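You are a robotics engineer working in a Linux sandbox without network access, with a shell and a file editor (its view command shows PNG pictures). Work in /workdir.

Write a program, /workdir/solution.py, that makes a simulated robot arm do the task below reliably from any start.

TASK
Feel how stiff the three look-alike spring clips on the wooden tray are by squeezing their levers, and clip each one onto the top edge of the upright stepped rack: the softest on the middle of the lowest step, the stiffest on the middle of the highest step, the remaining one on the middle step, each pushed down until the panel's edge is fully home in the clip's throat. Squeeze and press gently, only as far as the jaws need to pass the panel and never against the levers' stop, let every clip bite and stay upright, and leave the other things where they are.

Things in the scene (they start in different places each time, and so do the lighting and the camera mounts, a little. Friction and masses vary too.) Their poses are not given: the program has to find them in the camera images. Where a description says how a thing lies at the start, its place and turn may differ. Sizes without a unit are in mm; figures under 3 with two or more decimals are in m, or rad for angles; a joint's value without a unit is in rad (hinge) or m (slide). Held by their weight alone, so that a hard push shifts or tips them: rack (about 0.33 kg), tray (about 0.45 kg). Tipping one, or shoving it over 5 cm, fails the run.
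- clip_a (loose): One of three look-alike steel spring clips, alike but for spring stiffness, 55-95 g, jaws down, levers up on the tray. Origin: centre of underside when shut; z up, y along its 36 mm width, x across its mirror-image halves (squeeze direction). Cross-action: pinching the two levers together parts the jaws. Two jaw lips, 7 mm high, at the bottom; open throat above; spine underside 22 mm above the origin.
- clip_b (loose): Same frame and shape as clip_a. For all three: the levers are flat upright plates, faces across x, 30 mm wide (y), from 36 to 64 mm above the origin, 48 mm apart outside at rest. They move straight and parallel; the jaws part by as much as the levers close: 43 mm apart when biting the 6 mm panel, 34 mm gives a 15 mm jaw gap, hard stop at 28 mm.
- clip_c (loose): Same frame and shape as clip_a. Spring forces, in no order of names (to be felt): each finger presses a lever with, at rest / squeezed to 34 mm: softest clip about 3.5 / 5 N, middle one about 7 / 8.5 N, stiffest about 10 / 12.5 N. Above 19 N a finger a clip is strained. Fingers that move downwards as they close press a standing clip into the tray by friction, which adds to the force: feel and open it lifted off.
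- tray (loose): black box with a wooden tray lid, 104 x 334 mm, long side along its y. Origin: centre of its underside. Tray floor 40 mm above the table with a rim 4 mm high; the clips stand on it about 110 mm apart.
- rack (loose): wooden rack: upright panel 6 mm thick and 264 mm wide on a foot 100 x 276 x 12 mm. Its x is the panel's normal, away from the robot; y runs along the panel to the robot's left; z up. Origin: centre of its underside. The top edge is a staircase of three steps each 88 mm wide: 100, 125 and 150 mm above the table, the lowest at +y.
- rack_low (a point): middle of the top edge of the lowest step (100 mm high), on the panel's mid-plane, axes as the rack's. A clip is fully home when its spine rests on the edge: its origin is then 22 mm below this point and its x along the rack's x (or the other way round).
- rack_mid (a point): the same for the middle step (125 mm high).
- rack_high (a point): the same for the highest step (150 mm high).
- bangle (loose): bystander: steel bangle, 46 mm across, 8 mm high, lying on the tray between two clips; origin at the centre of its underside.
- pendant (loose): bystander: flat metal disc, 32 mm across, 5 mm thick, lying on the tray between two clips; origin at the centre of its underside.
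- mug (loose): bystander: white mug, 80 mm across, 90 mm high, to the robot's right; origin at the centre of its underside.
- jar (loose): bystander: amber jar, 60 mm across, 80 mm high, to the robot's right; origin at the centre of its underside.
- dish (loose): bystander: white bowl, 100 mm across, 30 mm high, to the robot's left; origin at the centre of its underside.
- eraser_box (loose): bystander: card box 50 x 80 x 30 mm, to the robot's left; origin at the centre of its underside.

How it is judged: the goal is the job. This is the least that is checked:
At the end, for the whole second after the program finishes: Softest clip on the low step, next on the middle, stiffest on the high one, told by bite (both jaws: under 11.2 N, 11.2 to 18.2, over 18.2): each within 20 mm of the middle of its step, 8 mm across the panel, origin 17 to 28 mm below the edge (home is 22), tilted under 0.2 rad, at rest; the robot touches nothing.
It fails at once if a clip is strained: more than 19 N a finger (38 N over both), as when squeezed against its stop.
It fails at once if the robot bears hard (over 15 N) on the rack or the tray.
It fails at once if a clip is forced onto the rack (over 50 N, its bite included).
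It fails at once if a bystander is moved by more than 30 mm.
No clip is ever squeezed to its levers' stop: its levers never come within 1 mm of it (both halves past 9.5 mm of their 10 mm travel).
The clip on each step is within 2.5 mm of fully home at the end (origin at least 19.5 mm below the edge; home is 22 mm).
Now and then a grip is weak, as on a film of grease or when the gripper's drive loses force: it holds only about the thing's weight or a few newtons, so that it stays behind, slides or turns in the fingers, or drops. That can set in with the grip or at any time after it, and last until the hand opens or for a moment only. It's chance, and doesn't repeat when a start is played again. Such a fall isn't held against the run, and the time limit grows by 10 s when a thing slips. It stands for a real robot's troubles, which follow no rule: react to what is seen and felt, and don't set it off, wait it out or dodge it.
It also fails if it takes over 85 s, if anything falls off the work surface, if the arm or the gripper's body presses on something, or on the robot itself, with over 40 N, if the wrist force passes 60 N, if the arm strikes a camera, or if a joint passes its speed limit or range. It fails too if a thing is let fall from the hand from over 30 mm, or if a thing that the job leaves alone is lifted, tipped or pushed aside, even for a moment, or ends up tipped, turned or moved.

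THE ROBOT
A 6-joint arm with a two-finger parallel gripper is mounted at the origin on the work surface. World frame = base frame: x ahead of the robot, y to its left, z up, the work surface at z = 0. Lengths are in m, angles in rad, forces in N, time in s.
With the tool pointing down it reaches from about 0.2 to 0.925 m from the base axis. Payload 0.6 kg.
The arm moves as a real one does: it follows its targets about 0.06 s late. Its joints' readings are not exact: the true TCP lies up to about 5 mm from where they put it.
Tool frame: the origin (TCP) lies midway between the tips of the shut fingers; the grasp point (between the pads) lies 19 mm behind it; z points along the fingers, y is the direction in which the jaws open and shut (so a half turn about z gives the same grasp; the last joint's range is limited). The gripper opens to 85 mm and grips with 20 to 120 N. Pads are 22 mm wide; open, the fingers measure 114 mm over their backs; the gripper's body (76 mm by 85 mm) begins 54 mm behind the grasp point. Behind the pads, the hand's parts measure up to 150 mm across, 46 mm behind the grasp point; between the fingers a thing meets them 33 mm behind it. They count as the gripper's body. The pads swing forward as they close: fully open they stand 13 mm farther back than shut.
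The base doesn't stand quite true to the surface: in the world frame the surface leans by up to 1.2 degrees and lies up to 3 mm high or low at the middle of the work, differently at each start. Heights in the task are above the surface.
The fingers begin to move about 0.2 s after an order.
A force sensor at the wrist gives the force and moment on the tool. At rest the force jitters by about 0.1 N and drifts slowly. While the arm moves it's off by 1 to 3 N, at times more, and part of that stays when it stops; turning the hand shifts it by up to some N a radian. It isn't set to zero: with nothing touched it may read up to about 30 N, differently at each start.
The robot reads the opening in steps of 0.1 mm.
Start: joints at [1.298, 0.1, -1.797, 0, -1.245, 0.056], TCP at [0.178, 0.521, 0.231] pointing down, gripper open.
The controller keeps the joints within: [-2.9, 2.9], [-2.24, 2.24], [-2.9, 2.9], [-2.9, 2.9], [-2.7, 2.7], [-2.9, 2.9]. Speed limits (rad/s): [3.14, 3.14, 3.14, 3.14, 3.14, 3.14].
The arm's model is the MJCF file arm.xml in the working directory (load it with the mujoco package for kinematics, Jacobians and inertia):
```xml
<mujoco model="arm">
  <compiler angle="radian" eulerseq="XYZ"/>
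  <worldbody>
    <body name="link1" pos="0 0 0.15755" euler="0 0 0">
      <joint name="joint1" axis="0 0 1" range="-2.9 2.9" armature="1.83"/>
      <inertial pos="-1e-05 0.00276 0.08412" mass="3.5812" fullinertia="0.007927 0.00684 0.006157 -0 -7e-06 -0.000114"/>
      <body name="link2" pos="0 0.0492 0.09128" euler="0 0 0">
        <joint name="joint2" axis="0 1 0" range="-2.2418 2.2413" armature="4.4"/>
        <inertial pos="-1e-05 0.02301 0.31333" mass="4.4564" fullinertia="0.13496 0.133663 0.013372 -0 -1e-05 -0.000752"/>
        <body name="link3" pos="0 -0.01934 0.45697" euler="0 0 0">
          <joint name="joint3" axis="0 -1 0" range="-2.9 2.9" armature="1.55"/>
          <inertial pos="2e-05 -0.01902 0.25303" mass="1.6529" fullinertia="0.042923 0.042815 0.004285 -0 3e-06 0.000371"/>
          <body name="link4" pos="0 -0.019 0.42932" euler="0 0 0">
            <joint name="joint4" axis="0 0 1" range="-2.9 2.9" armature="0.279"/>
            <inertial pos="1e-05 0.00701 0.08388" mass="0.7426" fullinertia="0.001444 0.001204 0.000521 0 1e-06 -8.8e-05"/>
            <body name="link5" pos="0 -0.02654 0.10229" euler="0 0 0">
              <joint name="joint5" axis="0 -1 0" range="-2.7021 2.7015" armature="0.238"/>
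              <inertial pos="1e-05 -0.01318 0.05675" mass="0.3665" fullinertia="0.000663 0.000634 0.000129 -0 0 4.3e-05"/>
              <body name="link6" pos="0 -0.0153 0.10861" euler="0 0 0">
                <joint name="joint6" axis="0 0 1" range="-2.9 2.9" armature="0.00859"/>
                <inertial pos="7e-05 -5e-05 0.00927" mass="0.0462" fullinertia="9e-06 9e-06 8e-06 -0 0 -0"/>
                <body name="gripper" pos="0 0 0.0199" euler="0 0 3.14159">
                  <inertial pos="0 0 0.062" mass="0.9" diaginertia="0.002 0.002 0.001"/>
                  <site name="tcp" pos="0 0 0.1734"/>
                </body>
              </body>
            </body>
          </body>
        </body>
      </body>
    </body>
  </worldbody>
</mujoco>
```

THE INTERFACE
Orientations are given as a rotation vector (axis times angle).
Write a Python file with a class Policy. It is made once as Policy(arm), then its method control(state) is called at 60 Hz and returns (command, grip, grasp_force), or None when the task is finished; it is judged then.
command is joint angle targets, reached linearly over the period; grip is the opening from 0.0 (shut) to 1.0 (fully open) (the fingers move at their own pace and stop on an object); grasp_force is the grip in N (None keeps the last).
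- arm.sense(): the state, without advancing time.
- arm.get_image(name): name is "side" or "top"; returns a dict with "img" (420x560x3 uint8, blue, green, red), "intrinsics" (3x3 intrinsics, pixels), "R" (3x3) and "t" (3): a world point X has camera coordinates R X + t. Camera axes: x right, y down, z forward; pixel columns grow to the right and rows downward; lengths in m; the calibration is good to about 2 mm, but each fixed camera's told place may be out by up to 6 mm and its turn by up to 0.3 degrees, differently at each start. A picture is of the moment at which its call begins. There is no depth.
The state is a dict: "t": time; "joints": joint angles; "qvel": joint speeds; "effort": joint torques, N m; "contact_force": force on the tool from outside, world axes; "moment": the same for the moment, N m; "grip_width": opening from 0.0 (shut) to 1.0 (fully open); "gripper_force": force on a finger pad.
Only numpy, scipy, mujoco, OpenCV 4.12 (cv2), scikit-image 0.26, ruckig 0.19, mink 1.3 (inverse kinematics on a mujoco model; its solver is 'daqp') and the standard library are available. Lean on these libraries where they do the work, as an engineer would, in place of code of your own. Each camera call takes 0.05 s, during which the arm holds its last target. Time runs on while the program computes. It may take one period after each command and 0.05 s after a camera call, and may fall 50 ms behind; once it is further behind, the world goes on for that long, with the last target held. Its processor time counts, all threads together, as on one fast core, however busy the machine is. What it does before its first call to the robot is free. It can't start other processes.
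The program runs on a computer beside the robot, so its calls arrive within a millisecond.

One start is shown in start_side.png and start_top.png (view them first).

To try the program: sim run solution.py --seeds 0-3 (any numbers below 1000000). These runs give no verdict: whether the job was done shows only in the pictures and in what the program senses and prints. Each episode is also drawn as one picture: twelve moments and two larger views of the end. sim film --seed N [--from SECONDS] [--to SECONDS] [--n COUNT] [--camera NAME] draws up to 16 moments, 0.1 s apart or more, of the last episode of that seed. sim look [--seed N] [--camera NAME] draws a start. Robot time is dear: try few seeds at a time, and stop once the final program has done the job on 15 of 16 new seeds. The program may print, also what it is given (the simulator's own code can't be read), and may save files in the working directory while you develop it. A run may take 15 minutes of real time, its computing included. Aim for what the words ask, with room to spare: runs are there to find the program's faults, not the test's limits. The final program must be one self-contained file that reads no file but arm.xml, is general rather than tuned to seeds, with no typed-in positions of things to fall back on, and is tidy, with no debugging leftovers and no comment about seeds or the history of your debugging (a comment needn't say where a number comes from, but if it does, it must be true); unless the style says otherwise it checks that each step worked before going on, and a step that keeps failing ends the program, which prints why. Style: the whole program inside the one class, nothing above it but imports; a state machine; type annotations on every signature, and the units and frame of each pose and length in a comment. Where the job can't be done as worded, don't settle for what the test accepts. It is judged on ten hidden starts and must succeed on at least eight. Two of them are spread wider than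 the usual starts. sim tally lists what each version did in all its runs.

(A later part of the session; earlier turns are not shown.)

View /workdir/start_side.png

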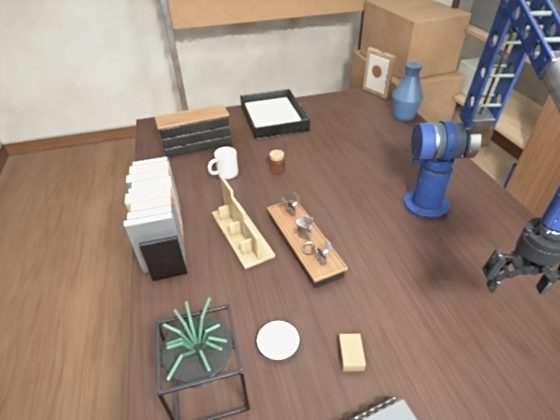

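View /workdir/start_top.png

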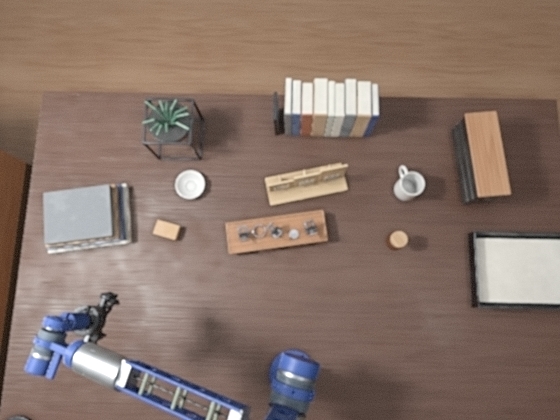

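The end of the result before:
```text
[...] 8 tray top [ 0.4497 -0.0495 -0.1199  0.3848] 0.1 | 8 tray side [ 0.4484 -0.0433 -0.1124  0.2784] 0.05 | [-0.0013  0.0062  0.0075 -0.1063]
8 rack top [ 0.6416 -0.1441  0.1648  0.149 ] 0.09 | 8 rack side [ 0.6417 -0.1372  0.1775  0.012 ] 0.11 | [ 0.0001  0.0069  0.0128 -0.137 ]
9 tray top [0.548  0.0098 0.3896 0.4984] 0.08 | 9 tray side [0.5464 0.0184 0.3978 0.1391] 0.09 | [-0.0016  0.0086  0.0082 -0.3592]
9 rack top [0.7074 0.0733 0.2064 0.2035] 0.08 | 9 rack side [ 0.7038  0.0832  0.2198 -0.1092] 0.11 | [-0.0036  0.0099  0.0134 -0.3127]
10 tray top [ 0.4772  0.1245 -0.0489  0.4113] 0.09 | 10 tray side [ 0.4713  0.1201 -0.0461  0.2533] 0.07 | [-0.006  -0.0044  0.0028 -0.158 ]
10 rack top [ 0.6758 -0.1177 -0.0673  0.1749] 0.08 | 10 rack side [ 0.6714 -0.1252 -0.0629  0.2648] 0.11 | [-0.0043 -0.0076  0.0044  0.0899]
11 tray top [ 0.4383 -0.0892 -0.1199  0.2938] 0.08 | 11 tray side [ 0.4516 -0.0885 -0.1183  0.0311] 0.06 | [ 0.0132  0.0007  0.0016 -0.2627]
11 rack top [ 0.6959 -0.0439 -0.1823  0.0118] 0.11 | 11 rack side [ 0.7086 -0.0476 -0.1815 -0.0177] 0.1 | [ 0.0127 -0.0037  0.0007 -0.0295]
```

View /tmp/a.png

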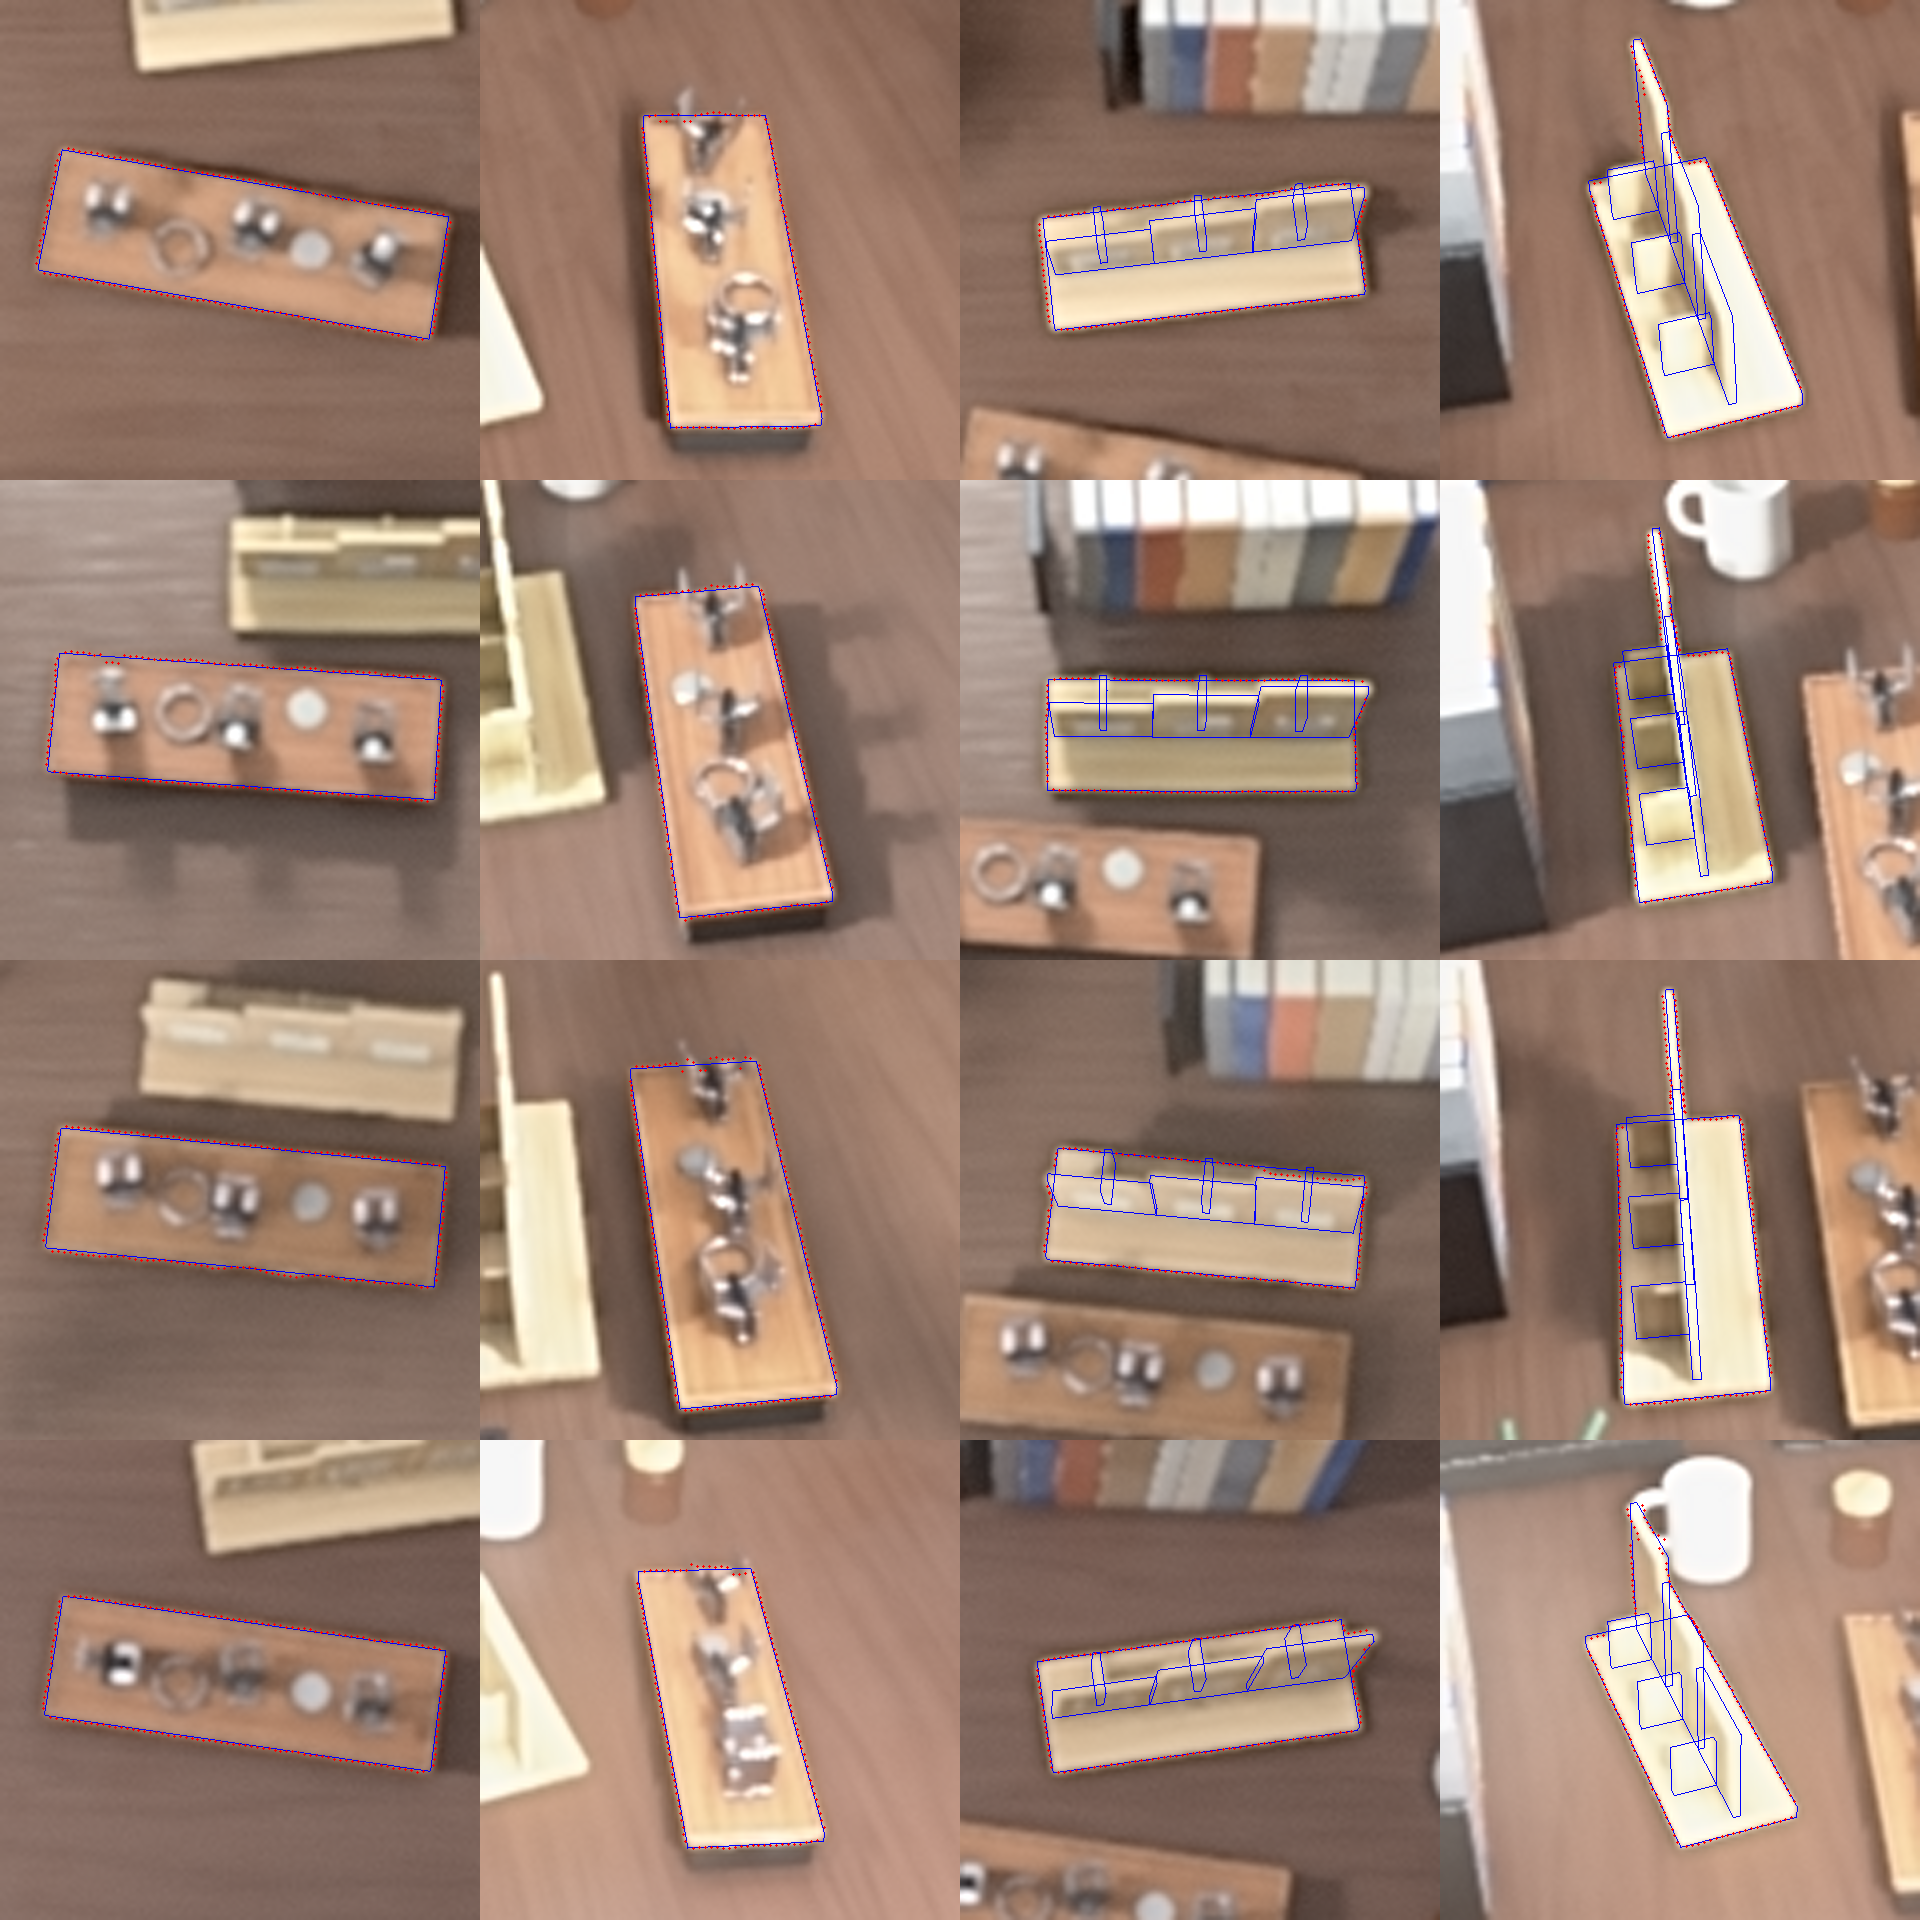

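```bash
cd /workdir; cat > dev/ex1.py <<'E'
import numpy as np, pickle, mujoco, mink, ruckig
from scipy.spatial.transform import Rotation as Ro
class Policy:
    def __init__(s, arm):
        s.arm=arm; s.m=mujoco.MjModel.from_xml_path('arm.xml'); s.cfg=mink.Configuration(s.m)
        s.task=mink.FrameTask('tcp','site',1.,.3); s.g=s.run(); s.w=.085; s.log=[]; s.pics=[]; s.tag=''
    def rot(s,p): return (Ro.from_euler('z',p[3])*Ro.from_euler('y',-p[4])*Ro.from_euler('z',p[5])).as_matrix()@np.array([[0,1,0],[1,0,0],[0,0,-1.]])
    def ik(s,p):
        s.task.set_target(mink.SE3.from_rotation_and_translation(mink.SO3.from_matrix(s.rot(p)),p[:3]))
        for i in range(2): s.cfg.integrate_inplace(mink.solve_ik(s.cfg,[s.task],1.,'daqp',1e-8,limits=[]),1.)
        s.q=s.cfg.q.copy()
    def move(s,p,v=.4):
        i=ruckig.InputParameter(6);i.current_position=list(s.p);i.target_position=list(p)
        i.max_velocity=[v]*3+[1.3]*3;i.max_acceleration=[1.2]*3+[4]*3;i.max_jerk=[8]*3+[25]*3;i.synchronization=ruckig.Synchronization.Phase
        tr=ruckig.Trajectory(6);ruckig.Ruckig(6).calculate(i,tr)
        for t in np.arange(1/60,tr.duration+1/60,1/60):
            s.p=np.array(tr.at_time(min(t,tr.duration))[0]);s.ik(s.p);yield
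    def wait(s,t):
        for i in range(int(t*60)): yield
    def pic(s):
        s.pics.append(dict(st=s.st,p=s.p.copy(),**{n:[s.arm.get_image(n) for i in range(2)] for n in('side','top')}))
    def ramp(s,w,v):
        while abs(s.w-w)>1e-6:
            s.w+=np.clip(w-s.w,-v/60,v/60);yield
    def run(s):
        s.q=s.st['joints'].copy();s.cfg.update(s.q);T=s.cfg.get_transform_frame_to_world('tcp','site')
        R=T.rotation().as_matrix();print(R)
        s.p=np.r_[T.translation(),np.arctan2(R[1,1],R[0,1]),0,0];print(s.p)
        s.pic()
        y=0 if abs(s.p[3])<1.57 else np.pi*np.sign(s.p[3])
        s.p[5]=s.p[3];s.p[3]=0
        for p,w in (([.5,.2,.17,0,0,y],.085),([.5,.2,.17,0,0,y],0),([.55,.2,.17,0,1.0,y+np.pi/2*(1 if y<=0 else -1)],.0),([.55,.2,.17,0,1.0,y+np.pi/2*(1 if y<=0 else -1)],.05),([.55,.2,.17,.8,.9,y],.05),([.5,.2,.17,0,0,y+np.pi/2*(1 if y<=0 else -1)],.085)):
            s.w=w;yield from s.move(p);yield from s.wait(.9);s.pic();print(s.q.round(2))
        c=[CX,CY];s.w=.07
        yield from s.move([*c,.14,-.18,0,y]);s.tag='down'
        yield from s.move([*c,.074,-.18,0,y],.1);yield from s.wait(.3);s.pic();s.tag='close'
        yield from s.ramp(.045,.03);yield from s.wait(.6);s.pic();s.tag='lift'
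        yield from s.move([*c,.11,-.18,0,y],.1);yield from s.wait(.4);s.pic();s.tag='sq'
        yield from s.ramp(.035,.02);yield from s.wait(.8);s.pic();s.tag='unsq'
        yield from s.ramp(.045,.02);yield from s.wait(.5);s.tag='put'
        yield from s.move([*c,.085,-.18,0,y],.1);yield from s.wait(.3);f0=s.st['contact_force'][2];s.tag='touch'
        for _ in s.move([*c,.065,-.18,0,y],.012):
            if s.st['contact_force'][2]-f0>3.5: break
            yield
        s.tag='rest';yield from s.wait(.5);s.tag='open';yield from s.ramp(.07,.04);yield from s.wait(.3)
        yield from s.move([*c,.14,-.18,0,y]);s.pic()
    def control(s, st):
        s.st=st
        try: next(s.g)
        except StopIteration:
            pickle.dump((s.log,s.pics),open('data/ex1.pkl','wb'));return None
        s.log.append(dict(st,p=s.p.copy(),w=s.w,tag=s.tag,q=s.q))
        return s.q,s.w/.085,20.
E
cd dev; python3 -c "
from p2 import *
c=load(0)['top']
uv=np.array([180+149/2.3,130+233/2.3,1]);d=c['R'].T@np.linalg.solve(c['intrinsics'],uv);o=-c['R'].T@c['t'];print(o+d*(.067-o[2])/d[2])"
```

```text
[0.48414367 0.14779977 0.067     ]
```

```bash
cd /workdir; sed -i 's/\[CX,CY\]/[.480,.147]/' dev/ex1.py; sim run dev/ex1.py --seeds 0; ls pics
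```

```text
seed 0: stopped at 8.16 s: joint 6 passed its speed limit (8.16 s)
  peaks (forces smoothed over 0.04 s; joint_speed as a share of its limit): {'wrist_N': 1.67, 'joint_speed': 1.12}
  printed:
    [[ 3.22897152e-01  9.46433893e-01 -5.61410750e-04]
     [ 9.46432247e-01 -3.22897637e-01 -1.76551970e-03]
     [-1.85222589e-03  3.87440454e-05 -9.99998284e-01]]
    [ 0.17739184  0.51993458  0.23037374 -0.32878953  0.          0.        ]
    [ 0.44  0.13 -1.89 -0.   -1.12 -1.13]
    [ 0.44  0.13 -1.89 -0.   -1.12 -1.13]
    [ 0.52 -0.06 -2.47 -2.   -0.47 -0.8 ]
    [ 0.52 -0.06 -2.47 -2.   -0.47 -0.8 ]
seed 0 drawn, picture: /workdir/pics/film_13_0.png
1 run
film_13_0.png
look_1.png
```

```bash
cd /workdir; python3 - <<'E'
s=open('dev/ex1.py').read()
a=s.index("        y=0 if"); b=s.index("            s.w=w;yield")
s=s[:a]+"""        y=0;H=np.pi/2
        s.p[5]=s.p[3]-H;s.p[3]=H;y=-H
        for p,w in (([.56,.25,.2,H,.9,y],.085),([.56,.25,.2,H,.9,y],.03),([.56,.25,.2,H,.9,y],.0),([.5,.2,.17,H,0,y],.0),([.5,.2,.17,H,0,y],.085),([.5,.2,.17,H,0,0],.085)):
"""+s[b:]
s=s.replace("-.18,0,y]","H,0,y-.18]")
open('dev/ex1.py','w').write(s)
E
cat > dev/dry.py <<'E'
import sys,numpy as np
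sys.path.insert(0,'dev');from ex1 import Policy
class A:
    def get_image(s,n):return None
P=Policy(A());q=np.array([1.298, 0.1, -1.797, 0, -1.245, 0.056]);Q=[]
while (r:=P.control(dict(joints=q,contact_force=np.zeros(3)))): q=r[0];Q.append(q)
print(len(Q)/60,abs(np.diff(Q,axis=0)).max(0)*60)
E
python3 dev/dry.py
```

```text
[[ 3.22901534e-01  9.46432558e-01 -1.09749470e-04]
 [ 9.46432477e-01 -3.22901552e-01 -3.92283243e-04]
 [-4.06707907e-04  2.27983982e-05 -9.99999917e-01]]
[ 0.17776883  0.52042296  0.23125307 -0.32879367  0.          0.        ]
[ 0.05  0.27 -1.84  0.99 -1.21 -1.98]
[ 0.05  0.27 -1.84  0.99 -1.21 -1.98]
[ 0.05  0.27 -1.84  0.99 -1.21 -1.98]
[ 0.44  0.13 -1.89 -0.   -1.12 -1.13]
[ 0.44  0.13 -1.89 -0.   -1.12 -1.13]
[ 0.44  0.13 -1.89 -0.   -1.12 -2.7 ]
22.15 [1.55962463 0.85337989 0.63794802 1.51001474 0.77918955 2.69941406]
```

```bash
cd /workdir; sed -i 's/\[1.3\]\*3/[1.0]*3/' dev/ex1.py; sim run dev/ex1.py --seeds 0; cat > dev/v4.py <<'E'
from p2 import *
log,pics=pickle.load(open('/workdir/data/ex1.pkl','rb'))
L=[]
for p in pics[1:]:
  for n in('side','top'):
    c=p[n][0];im=np.mean([x['img'] for x in p[n]],0).astype(np.float32)
    uv=proj(c,p['p'][:3]);u=uv.astype(int)-(40,50)
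    g=cv2.resize(im[u[1]:u[1]+80,u[0]:u[0]+80],None,fx=6,fy=6,interpolation=cv2.INTER_CUBIC)
    cv2.circle(g,np.int32((uv-u+.5)*6),3,(0,0,255),-1);L.append(g)
cv2.imwrite('/tmp/a.png',grid(L[:12],4));cv2.imwrite('/tmp/b.png',grid(L[12::2],3))
np.set_printoptions(precision=2,suppress=True,linewidth=200)
for l in log[::4]:
    if l['tag']: print(l['tag'],'%.2f z%.1f w%.1f %.1f F%.2f'%(l['t'],l['p'][2]*1e3,l['w']*1e3,l['grip_width']*85,l['gripper_force']),l['contact_force'],l['moment'])
E
python3 dev/v4.py
```

View /tmp/a.png

View /tmp/b.png

```text
seed 0: ran (25.83 s, 0.05 s of it while the program computed)
  peaks (forces smoothed over 0.04 s; joint_speed as a share of its limit): {'wrist_N': 5.5, 'joint_speed': 0.8}
  printed:
    [[ 3.22897152e-01  9.46433893e-01 -5.61410750e-04]
     [ 9.46432247e-01 -3.22897637e-01 -1.76551970e-03]
     [-1.85222589e-03  3.87440454e-05 -9.99998284e-01]]
    [ 0.17739184  0.51993458  0.23037374 -0.32878953  0.          0.        ]
    [ 0.05  0.27 -1.84  0.99 -1.21 -1.98]
    [ 0.05  0.27 -1.84  0.99 -1.21 -1.98]
    [ 0.05  0.27 -1.84  0.99 -1.21 -1.98]
    [ 0.44  0.13 -1.89 -0.   -1.12 -1.13]
    [ 0.44  0.13 -1.89 -0.   -1.12 -1.13]
    [ 0.44  0.13 -1.89 -0.   -1.12 -2.7 ]
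seed 0 drawn, picture: /workdir/pics/film_14_0.png
1 run
down 13.73 z140.0 w70.0 70.0 F0.00 [  2.55   6.36 -10.06] [ 0.17 -0.19 -0.06]
down 13.80 z138.7 w70.0 70.0 F0.00 [ 2.34  5.92 -9.89] [ 0.17 -0.17 -0.07]
down 13.87 z134.3 w70.0 70.0 F0.00 [ 2.2   6.14 -9.37] [ 0.17 -0.18 -0.08]
down 13.93 z127.8 w70.0 70.0 F0.00 [ 1.82  5.78 -9.17] [ 0.17 -0.18 -0.06]
down 14.00 z121.2 w70.0 70.0 F0.00 [ 2.03  6.91 -8.44] [ 0.18 -0.18 -0.07]
down 14.07 z114.5 w70.0 70.0 F0.00 [ 2.85  7.41 -9.1 ] [ 0.16 -0.16 -0.07]
down 14.13 z107.8 w70.0 70.0 F0.00 [  2.22   6.42 -10.25] [ 0.17 -0.17 -0.07]
down 14.20 z101.2 w70.0 70.0 F0.00 [  2.51   6.52 -10.04] [ 0.17 -0.17 -0.06]
down 14.27 z94.5 w70.0 70.0 F0.00 [  2.45   5.08 -10.47] [ 0.17 -0.18 -0.06]
down 14.33 z87.8 w70.0 70.0 F0.00 [ 2.65  6.42 -9.31] [ 0.17 -0.17 -0.06]
down 14.40 z81.3 w70.0 70.0 F0.00 [  3.06   5.05 -10.48] [ 0.17 -0.17 -0.06]
down 14.47 z76.1 w70.0 70.0 F0.00 [ 3.04  6.29 -9.61] [ 0.17 -0.18 -0.06]
down 14.53 z74.2 w70.0 70.0 F0.00 [  3.07   6.72 -10.42] [ 0.16 -0.18 -0.07]
down 14.60 z74.0 w70.0 70.0 F0.00 [  2.43   6.48 -10.73] [ 0.16 -0.17 -0.06]
down 14.67 z74.0 w70.0 70.0 F0.00 [  2.84   6.19 -10.04] [ 0.17 -0.19 -0.07]
down 14.73 z74.0 w70.0 70.0 F0.00 [  2.61   6.16 -10.16] [ 0.17 -0.18 -0.06]
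down 14.80 z74.0 w70.0 70.0 F0.00 [  2.47   6.12 -10.15] [ 0.16 -0.17 -0.07]
down 14.87 z74.0 w70.0 70.0 F0.00 [  2.39   6.15 -10.54] [ 0.16 -0.18 -0.06]
close 15.13 z74.0 w69.0 70.0 F0.00 [  2.45   6.29 -10.11] [ 0.17 -0.18 -0.07]
close 15.20 z74.0 w67.0 70.0 F0.00 [  2.43   6.05 -10.18] [ 0.17 -0.18 -0.07]
close 15.27 z74.0 w65.0 70.0 F0.00 [  2.6    6.13 -10.12] [ 0.17 -0.17 -0.06]
close 15.33 z74.0 w63.0 69.6 F0.00 [  2.58   6.24 -10.21] [ 0.16 -0.18 -0.06]
close 15.40 z74.0 w61.0 67.8 F0.00 [  2.53   6.18 -10.21] [ 0.18 -0.18 -0.07]
close 15.47 z74.0 w59.0 65.7 F0.00 [  2.61   6.11 -10.22] [ 0.16 -0.18 -0.06]
close 15.53 z74.0 w57.0 63.7 F0.00 [  2.53   6.15 -10.23] [ 0.16 -0.18 -0.07]
close 15.60 z74.0 w55.0 61.7 F0.00 [  2.52   5.92 -10.09] [ 0.17 -0.18 -0.07]
close 15.67 z74.0 w53.0 59.8 F0.00 [  2.55   6.14 -10.25] [ 0.17 -0.18 -0.06]
close 15.73 z74.0 w51.0 57.7 F0.00 [  2.57   6.21 -10.16] [ 0.17 -0.18 -0.06]
close 15.80 z74.0 w49.0 55.7 F0.00 [  2.53   6.18 -10.25] [ 0.18 -0.18 -0.07]
close 15.87 z74.0 w47.0 53.8 F0.00 [  2.54   6.26 -10.17] [ 0.17 -0.18 -0.06]
close 15.93 z74.0 w45.0 51.8 F0.00 [  2.72   6.21 -10.1 ] [ 0.17 -0.18 -0.06]
close 16.00 z74.0 w45.0 49.7 F0.00 [ 2.45  6.14 -9.96] [ 0.16 -0.15 -0.05]
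close 16.07 z74.0 w45.0 47.9 F3.60 [ 2.91  5.59 -6.93] [ 0.11 -0.12 -0.06]
close 16.13 z74.0 w45.0 45.8 F3.95 [ 2.67  5.98 -7.64] [ 0.13 -0.18 -0.06]
close 16.20 z74.0 w45.0 45.0 F3.97 [ 2.63  5.96 -8.35] [ 0.13 -0.19 -0.06]
close 16.27 z74.0 w45.0 45.0 F3.98 [ 2.62  5.85 -8.12] [ 0.12 -0.19 -0.06]
close 16.33 z74.0 w45.0 45.0 F3.98 [ 2.56  6.   -8.16] [ 0.12 -0.18 -0.06]
close 16.40 z74.0 w45.0 45.0 F3.98 [ 2.53  5.98 -8.29] [ 0.13 -0.19 -0.06]
close 16.47 z74.0 w45.0 45.0 F3.98 [ 2.47  6.01 -8.21] [ 0.12 -0.18 -0.06]
close 16.53 z74.0 w45.0 45.0 F3.98 [ 2.47  6.01 -8.1 ] [ 0.12 -0.18 -0.05]
lift 16.80 z74.4 w45.0 45.0 F3.98 [ 2.68  6.04 -8.05] [ 0.13 -0.18 -0.06]
lift 16.87 z77.1 w45.0 45.0 F3.77 [  2.94   6.2  -11.04] [ 0.17 -0.2  -0.06]
lift 16.93 z82.8 w45.0 45.0 F3.76 [  3.3    5.53 -12.06] [ 0.16 -0.18 -0.06]
lift 17.00 z89.5 w45.0 45.0 F3.76 [  2.23   5.92 -11.6 ] [ 0.16 -0.17 -0.07]
lift 17.07 z96.2 w45.0 45.0 F3.76 [  2.58   4.72 -10.95] [ 0.16 -0.18 -0.06]
lift 17.13 z102.7 w45.0 45.0 F3.76 [ 2.62  6.81 -9.17] [ 0.17 -0.19 -0.06]
lift 17.20 z107.9 w45.0 45.0 F3.76 [  3.1    5.48 -11.15] [ 0.17 -0.18 -0.06]
lift 17.27 z109.8 w45.0 45.0 F3.76 [ 2.41  5.94 -9.54] [ 0.16 -0.17 -0.06]
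lift 17.33 z110.0 w45.0 45.0 F3.76 [  2.68   6.26 -10.48] [ 0.17 -0.18 -0.06]
lift 17.40 z110.0 w45.0 45.0 F3.76 [  2.23   6.05 -10.9 ] [ 0.17 -0.16 -0.06]
lift 17.47 z110.0 w45.0 45.0 F3.76 [  2.75   6.01 -10.96] [ 0.16 -0.18 -0.07]
lift 17.53 z110.0 w45.0 45.0 F3.76 [  2.7    6.33 -11.62] [ 0.16 -0.18 -0.06]
lift 17.60 z110.0 w45.0 45.0 F3.76 [  2.49   6.2  -11.38] [ 0.16 -0.18 -0.06]
lift 17.67 z110.0 w45.0 45.0 F3.76 [  2.29   6.2  -11.03] [ 0.16 -0.17 -0.06]
lift 17.73 z110.0 w45.0 45.0 F3.76 [  2.4    6.3  -11.17] [ 0.17 -0.18 -0.06]
sq 18.00 z110.0 w43.7 45.0 F3.76 [  2.53   6.37 -10.89] [ 0.17 -0.17 -0.07]
sq 18.07 z110.0 w42.3 45.0 F3.76 [  2.46   6.39 -10.82] [ 0.17 -0.18 -0.07]
sq 18.13 z110.0 w41.0 45.0 F3.76 [  2.45   6.26 -10.83] [ 0.17 -0.18 -0.07]
sq 18.20 z110.0 w39.7 44.2 F3.84 [  2.52   6.26 -11.08] [ 0.17 -0.18 -0.08]
sq 18.27 z110.0 w38.3 42.9 F3.96 [  2.51   6.33 -11.1 ] [ 0.17 -0.18 -0.08]
sq 18.33 z110.0 w37.0 41.5 F4.08 [  2.62   6.12 -11.03] [ 0.17 -0.18 -0.06]
sq 18.40 z110.0 w35.7 40.3 F4.20 [  2.65   6.24 -11.04] [ 0.17 -0.18 -0.07]
sq 18.47 z110.0 w35.0 38.9 F4.32 [  2.57   6.17 -11.13] [ 0.17 -0.17 -0.07]
sq 18.53 z110.0 w35.0 37.6 F4.44 [  2.55   6.23 -10.94] [ 0.17 -0.18 -0.06]
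sq 18.60 z110.0 w35.0 36.2 F4.56 [  2.36   6.24 -10.85] [ 0.17 -0.19 -0.06]
sq 18.67 z110.0 w35.0 35.1 F4.66 [  2.4    6.2  -10.99] [ 0.18 -0.18 -0.07]
sq 18.73 z110.0 w35.0 35.1 F4.66 [  2.6    6.39 -10.87] [ 0.17 -0.17 -0.06]
sq 18.80 z110.0 w35.0 35.1 F4.66 [  2.5    6.21 -11.19] [ 0.17 -0.19 -0.06]
sq 18.87 z110.0 w35.0 35.1 F4.66 [  2.6    6.22 -10.91] [ 0.17 -0.18 -0.06]
sq 18.93 z110.0 w35.0 35.1 F4.66 [  2.52   6.2  -11.05] [ 0.17 -0.18 -0.06]
sq 19.00 z110.0 w35.0 35.1 F4.66 [  2.43   6.03 -10.95] [ 0.17 -0.18 -0.06]
sq 19.07 z110.0 w35.0 35.1 F4.66 [  2.48   6.23 -11.01] [ 0.18 -0.18 -0.06]
sq 19.13 z110.0 w35.0 35.1 F4.66 [  2.63   6.22 -10.93] [ 0.16 -0.18 -0.07]
sq 19.20 z110.0 w35.0 35.1 F4.66 [  2.62   6.1  -10.95] [ 0.17 -0.18 -0.07]
unsq 19.47 z110.0 w35.7 35.1 F4.66 [  2.37   6.19 -10.92] [ 0.17 -0.18 -0.06]
unsq 19.53 z110.0 w37.0 35.1 F4.66 [  2.47   6.22 -11.03] [ 0.17 -0.18 -0.07]
unsq 19.60 z110.0 w38.3 35.1 F4.66 [  2.58   6.23 -10.92] [ 0.18 -0.18 -0.07]
unsq 19.67 z110.0 w39.7 35.2 F4.65 [  2.38   6.32 -11.03] [ 0.17 -0.18 -0.06]
unsq 19.73 z110.0 w41.0 36.5 F4.53 [  2.56   6.19 -10.84] [ 0.18 -0.17 -0.06]
unsq 19.80 z110.0 w42.3 37.9 F4.41 [  2.53   6.42 -10.92] [ 0.16 -0.18 -0.06]
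unsq 19.87 z110.0 w43.7 39.2 F4.29 [  2.52   6.02 -10.87] [ 0.17 -0.18 -0.06]
unsq 19.93 z110.0 w45.0 40.6 F4.17 [  2.47   6.37 -11.1 ] [ 0.17 -0.18 -0.06]
unsq 20.00 z110.0 w45.0 41.8 F4.05 [  2.54   6.24 -10.94] [ 0.18 -0.18 -0.06]
unsq 20.07 z110.0 w45.0 43.2 F3.93 [  2.61   6.14 -11.03] [ 0.17 -0.17 -0.07]
unsq 20.13 z110.0 w45.0 44.5 F3.81 [  2.45   6.22 -10.86] [ 0.17 -0.18 -0.07]
unsq 20.20 z110.0 w45.0 45.0 F3.77 [  2.63   6.11 -10.89] [ 0.16 -0.17 -0.06]
unsq 20.27 z110.0 w45.0 45.0 F3.77 [  2.55   6.34 -10.99] [ 0.17 -0.17 -0.07]
unsq 20.33 z110.0 w45.0 45.0 F3.77 [  2.53   6.28 -10.9 ] [ 0.17 -0.17 -0.07]
unsq 20.40 z110.0 w45.0 45.0 F3.77 [  2.42   6.19 -10.99] [ 0.17 -0.17 -0.07]
put 20.47 z110.0 w45.0 45.0 F3.77 [  2.49   6.1  -10.97] [ 0.17 -0.18 -0.06]
put 20.53 z108.7 w45.0 45.0 F3.77 [  2.69   6.28 -10.78] [ 0.17 -0.18 -0.07]
put 20.60 z104.3 w45.0 45.0 F3.77 [  3.03   6.06 -10.35] [ 0.17 -0.17 -0.06]
put 20.67 z97.8 w45.0 45.0 F3.77 [  3.06   6.14 -10.95] [ 0.17 -0.19 -0.06]
put 20.73 z91.3 w45.0 45.0 F3.77 [  1.53   6.25 -12.23] [ 0.17 -0.18 -0.07]
put 20.80 z86.6 w45.0 45.0 F3.77 [  2.17   5.48 -10.8 ] [ 0.17 -0.18 -0.08]
put 20.87 z85.1 w45.0 45.0 F3.77 [  2.92   6.06 -11.9 ] [ 0.16 -0.17 -0.07]
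put 20.93 z85.0 w45.0 45.0 F3.77 [  2.25   5.9  -11.87] [ 0.16 -0.17 -0.07]
put 21.00 z85.0 w45.0 45.0 F3.77 [  2.26   6.07 -11.05] [ 0.17 -0.18 -0.06]
put 21.07 z85.0 w45.0 45.0 F3.77 [  2.63   6.11 -10.96] [ 0.17 -0.17 -0.07]
put 21.13 z85.0 w45.0 45.0 F3.77 [  2.64   6.58 -10.86] [ 0.17 -0.18 -0.06]
put 21.20 z85.0 w45.0 45.0 F3.77 [  2.66   6.2  -10.57] [ 0.18 -0.17 -0.07]
touch 21.27 z84.8 w45.0 45.0 F3.77 [  2.72   6.39 -10.7 ] [ 0.17 -0.18 -0.06]
touch 21.33 z84.1 w45.0 45.0 F3.77 [  2.79   6.28 -10.87] [ 0.17 -0.18 -0.06]
touch 21.40 z83.3 w45.0 45.0 F3.77 [  2.58   6.69 -10.83] [ 0.17 -0.18 -0.06]
touch 21.47 z82.5 w45.0 45.0 F3.77 [  2.5    6.05 -10.81] [ 0.17 -0.17 -0.07]
touch 21.53 z81.7 w45.0 45.0 F3.77 [  2.13   6.62 -10.64] [ 0.18 -0.18 -0.07]
touch 21.60 z80.9 w45.0 45.0 F3.77 [  2.79   6.45 -10.76] [ 0.17 -0.19 -0.07]
touch 21.67 z80.1 w45.0 45.0 F3.77 [  2.57   6.65 -11.15] [ 0.17 -0.18 -0.06]
touch 21.73 z79.3 w45.0 45.0 F3.77 [  2.65   6.38 -10.86] [ 0.18 -0.19 -0.06]
touch 21.80 z78.5 w45.0 45.0 F3.77 [  2.69   6.45 -10.78] [ 0.17 -0.19 -0.07]
touch 21.87 z77.7 w45.0 45.0 F3.77 [  2.85   6.31 -10.3 ] [ 0.18 -0.17 -0.06]
touch 21.93 z76.9 w45.0 45.0 F3.77 [  2.72   6.31 -10.05] [ 0.17 -0.18 -0.07]
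touch 22.00 z76.1 w45.0 45.0 F3.77 [  2.33   6.51 -10.44] [ 0.16 -0.19 -0.07]
touch 22.07 z75.3 w45.0 45.0 F3.77 [  2.8    6.19 -10.39] [ 0.17 -0.18 -0.07]
touch 22.13 z74.5 w45.0 45.0 F3.77 [  2.59   6.13 -10.76] [ 0.17 -0.17 -0.06]
rest 22.20 z73.7 w45.0 45.0 F3.93 [ 1.76  5.89 -5.89] [ 0.11 -0.01 -0.06]
rest 22.27 z73.7 w45.0 45.0 F3.71 [ 1.83  6.03 -4.38] [ 0.11 -0.02 -0.07]
rest 22.33 z73.7 w45.0 45.0 F3.74 [ 1.92  6.08 -4.7 ] [ 0.11 -0.02 -0.07]
rest 22.40 z73.7 w45.0 45.0 F3.76 [ 1.79  5.99 -4.7 ] [ 0.12 -0.03 -0.07]
rest 22.47 z73.7 w45.0 45.0 F3.76 [ 1.77  5.94 -4.84] [ 0.12 -0.03 -0.07]
rest 22.53 z73.7 w45.0 45.0 F3.76 [ 1.91  5.99 -4.73] [ 0.11 -0.02 -0.07]
rest 22.60 z73.7 w45.0 45.0 F3.76 [ 1.82  6.07 -4.69] [ 0.11 -0.03 -0.07]
rest 22.67 z73.7 w45.0 45.0 F3.76 [ 1.68  5.85 -4.67] [ 0.11 -0.03 -0.07]
open 22.73 z73.7 w47.0 45.0 F3.76 [ 1.74  6.17 -4.69] [ 0.11 -0.02 -0.07]
open 22.80 z73.7 w49.7 45.0 F3.76 [ 1.86  6.03 -4.74] [ 0.11 -0.02 -0.07]
open 22.87 z73.7 w52.3 45.0 F3.76 [ 2.08  6.08 -4.66] [ 0.11 -0.04 -0.07]
open 22.93 z73.7 w55.0 46.0 F3.50 [ 2.24  6.54 -8.6 ] [ 0.16 -0.18 -0.07]
open 23.00 z73.7 w57.7 48.7 F0.00 [  1.96   6.14 -10.17] [ 0.16 -0.17 -0.06]
open 23.07 z73.7 w60.3 51.4 F0.00 [ 2.17  6.11 -9.81] [ 0.17 -0.17 -0.06]
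open 23.13 z73.7 w63.0 54.0 F0.00 [  2.63   6.11 -10.  ] [ 0.16 -0.18 -0.07]
open 23.20 z73.7 w65.7 56.7 F0.00 [  2.47   6.16 -10.01] [ 0.16 -0.17 -0.06]
open 23.27 z73.7 w68.3 59.4 F0.00 [  2.61   6.12 -10.18] [ 0.17 -0.18 -0.06]
open 23.33 z73.7 w70.0 62.0 F0.00 [  2.52   6.21 -10.06] [ 0.16 -0.17 -0.06]
open 23.40 z73.7 w70.0 64.7 F0.00 [ 2.57  6.13 -9.99] [ 0.16 -0.17 -0.05]
open 23.47 z73.7 w70.0 67.4 F0.00 [  2.51   6.03 -10.11] [ 0.16 -0.17 -0.06]
open 23.53 z73.7 w70.0 69.7 F0.00 [  2.48   6.27 -10.11] [ 0.18 -0.17 -0.08]
open 23.60 z73.7 w70.0 70.0 F0.00 [  2.6    6.26 -10.06] [ 0.16 -0.17 -0.07]
open 23.67 z73.8 w70.0 70.0 F0.00 [  2.48   6.11 -10.23] [ 0.16 -0.18 -0.07]
open 23.73 z75.8 w70.0 70.0 F0.00 [  2.56   6.12 -10.07] [ 0.17 -0.18 -0.06]
open 23.80 z81.8 w70.0 70.0 F0.00 [  3.32   6.72 -11.15] [ 0.16 -0.18 -0.07]
open 23.87 z92.5 w70.0 70.0 F0.00 [  2.43   6.32 -11.42] [ 0.16 -0.17 -0.07]
open 23.93 z105.8 w70.0 70.0 F0.00 [  3.69   5.14 -11.65] [ 0.17 -0.18 -0.07]
open 24.00 z119.2 w70.0 70.0 F0.00 [  1.88   5.86 -10.1 ] [ 0.17 -0.18 -0.07]
open 24.07 z130.5 w70.0 70.0 F0.00 [  0.91   7.86 -11.57] [ 0.17 -0.18 -0.07]
open 24.13 z137.3 w70.0 70.0 F0.00 [ 2.45  6.67 -8.96] [ 0.16 -0.17 -0.06]
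open 24.20 z139.7 w70.0 70.0 F0.00 [ 2.59  6.38 -8.83] [ 0.17 -0.18 -0.06]
open 24.27 z140.0 w70.0 70.0 F0.00 [ 3.04  6.31 -9.21] [ 0.18 -0.19 -0.06]
```

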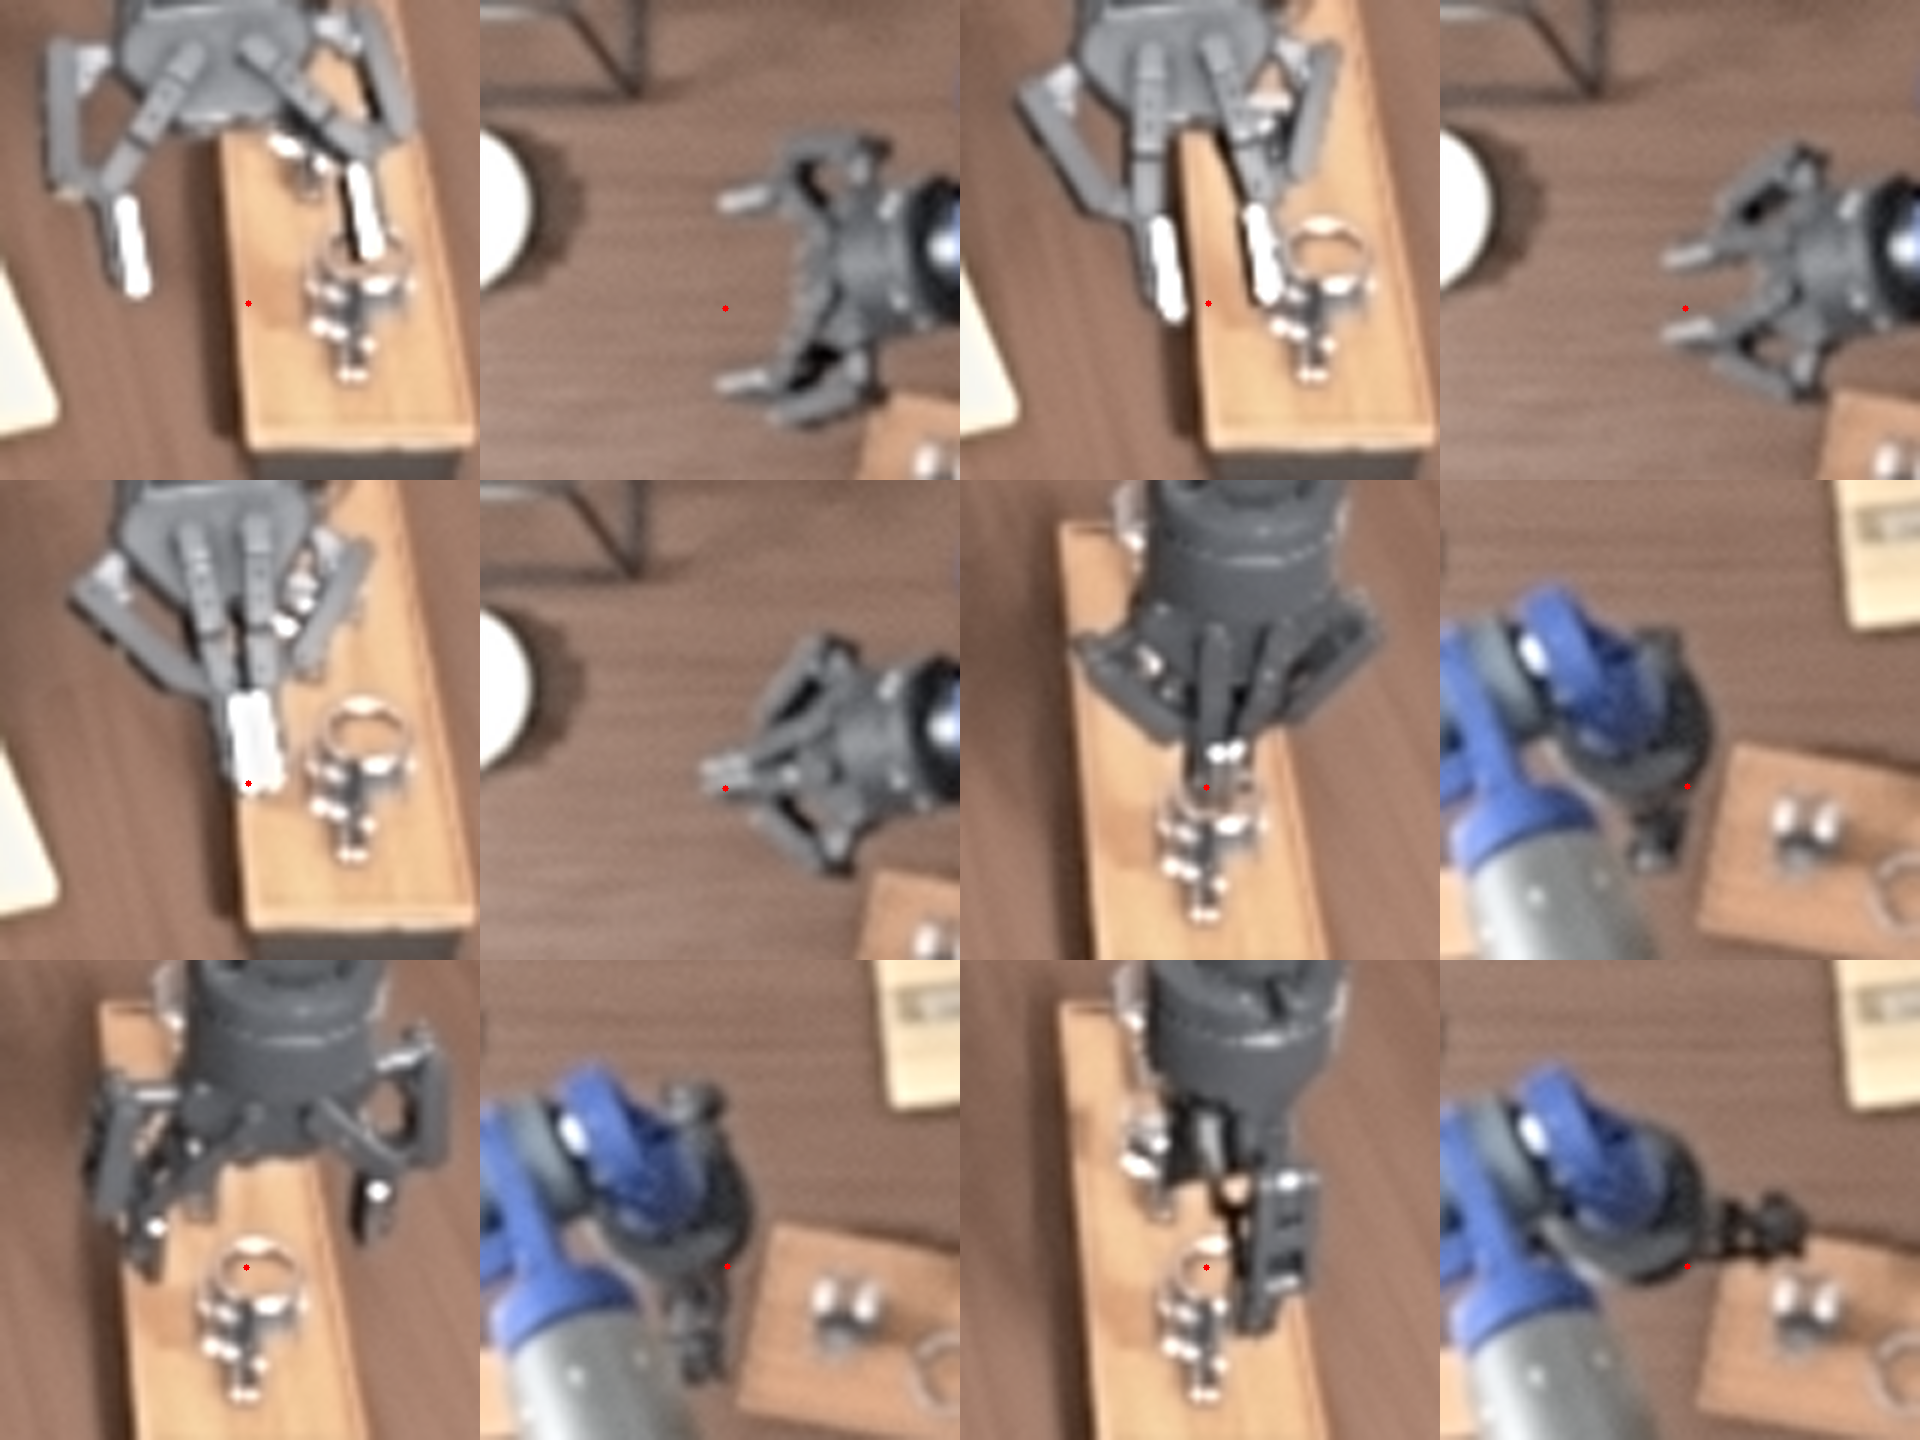

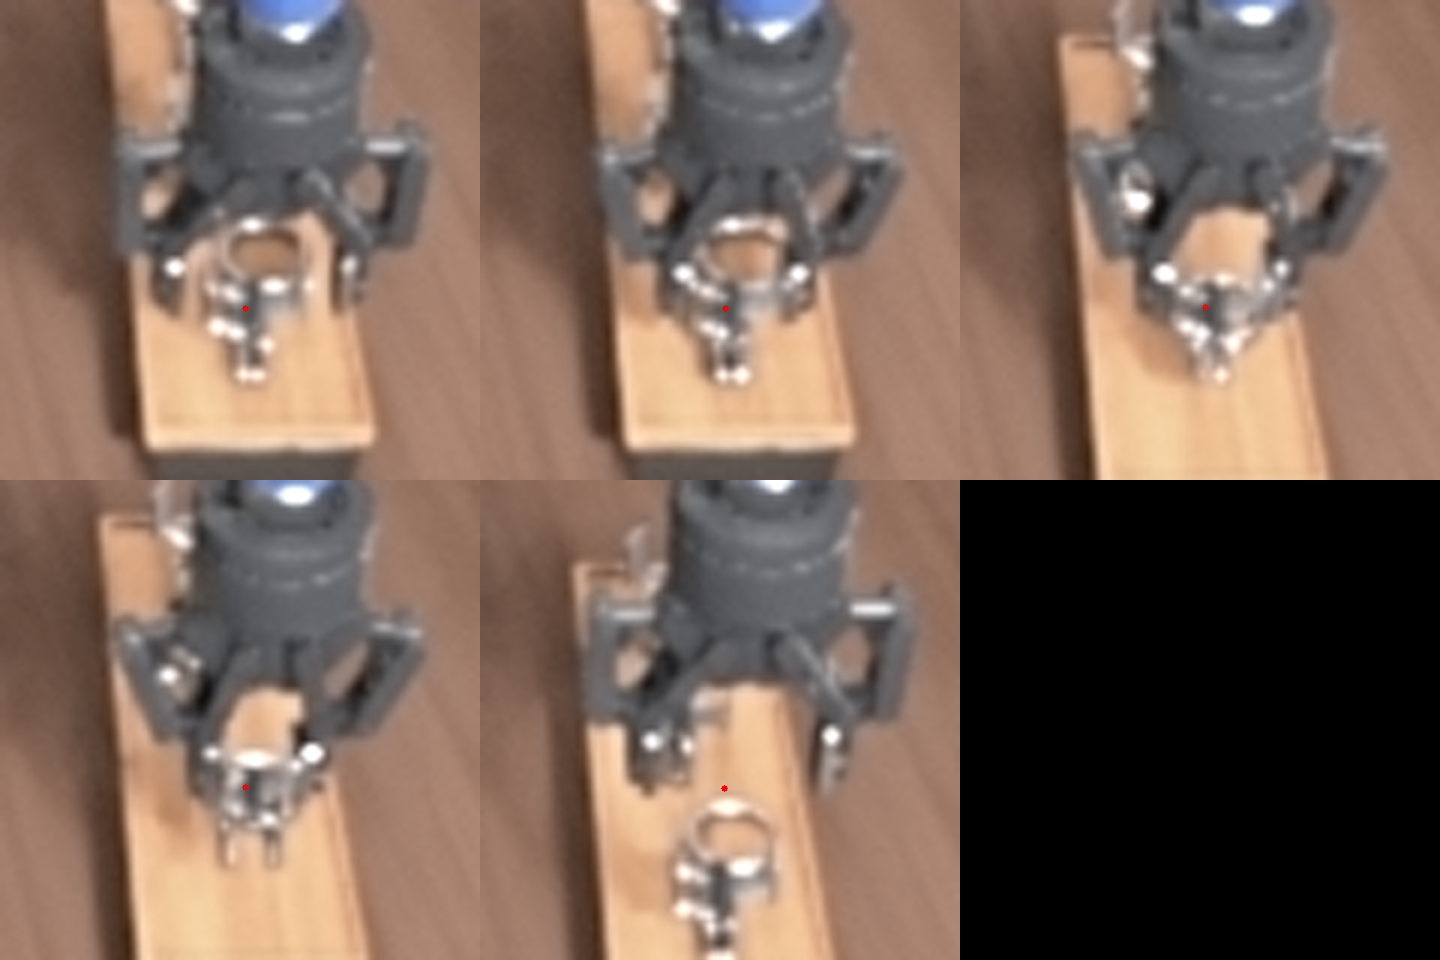

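```bash
cd /workdir; cp data/ex1.pkl data/ex1_keep.pkl; python3 - <<'E'
s=open('dev/ex1.py').read()
a=s.index("        for p,w in"); b=s.index("        c=[.480")
s=s[:a]+s[b:]
a=s.index("        yield from s.ramp(.035"); b=s.index("    def control")
s=s[:a]+"""        yield from s.move([*c,.3,H,0,y-.18]);yield from s.move([.66,.5,.55,1.34,.86,y]);yield from s.wait(.4);s.pic();print(s.q)
        yield from s.ramp(.034,.04);yield from s.wait(.5);s.pic()
        yield from s.ramp(.046,.04)
        yield from s.move([.66,.5,.55,1.34,.86,y-.7]);yield from s.wait(.3);s.pic()
        yield from s.move([.66,.5,.55,1.34,.86,y-H]);yield from s.wait(.3);s.pic()
        yield from s.move([.66,.5,.55,1.34,0,y-.4]);yield from s.wait(.3);s.pic()
"""+s[b:]
s=s.replace("data/ex1.pkl","data/ex2.pkl").replace('[.480,.147]','[.479,.143]')
open('dev/ex2.py','w').write(s)
E
sed -i 's/ex1/ex2/' dev/dry.py; python3 dev/dry.py
```

```text
[[ 3.22901534e-01  9.46432558e-01 -1.09749470e-04]
 [ 9.46432477e-01 -3.22901552e-01 -3.92283243e-04]
 [-4.06707907e-04  2.27983982e-05 -9.99999917e-01]]
[ 0.17776883  0.52042296  0.23125307 -0.32879367  0.          0.        ]
[ 0.4605754   0.30916804 -1.09391582  0.6786597  -1.19446934 -0.95569478]
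13.783333333333333 [ 41.2573336  164.81158443 310.6056309   18.01623563 171.45050836
  43.56007259]
```

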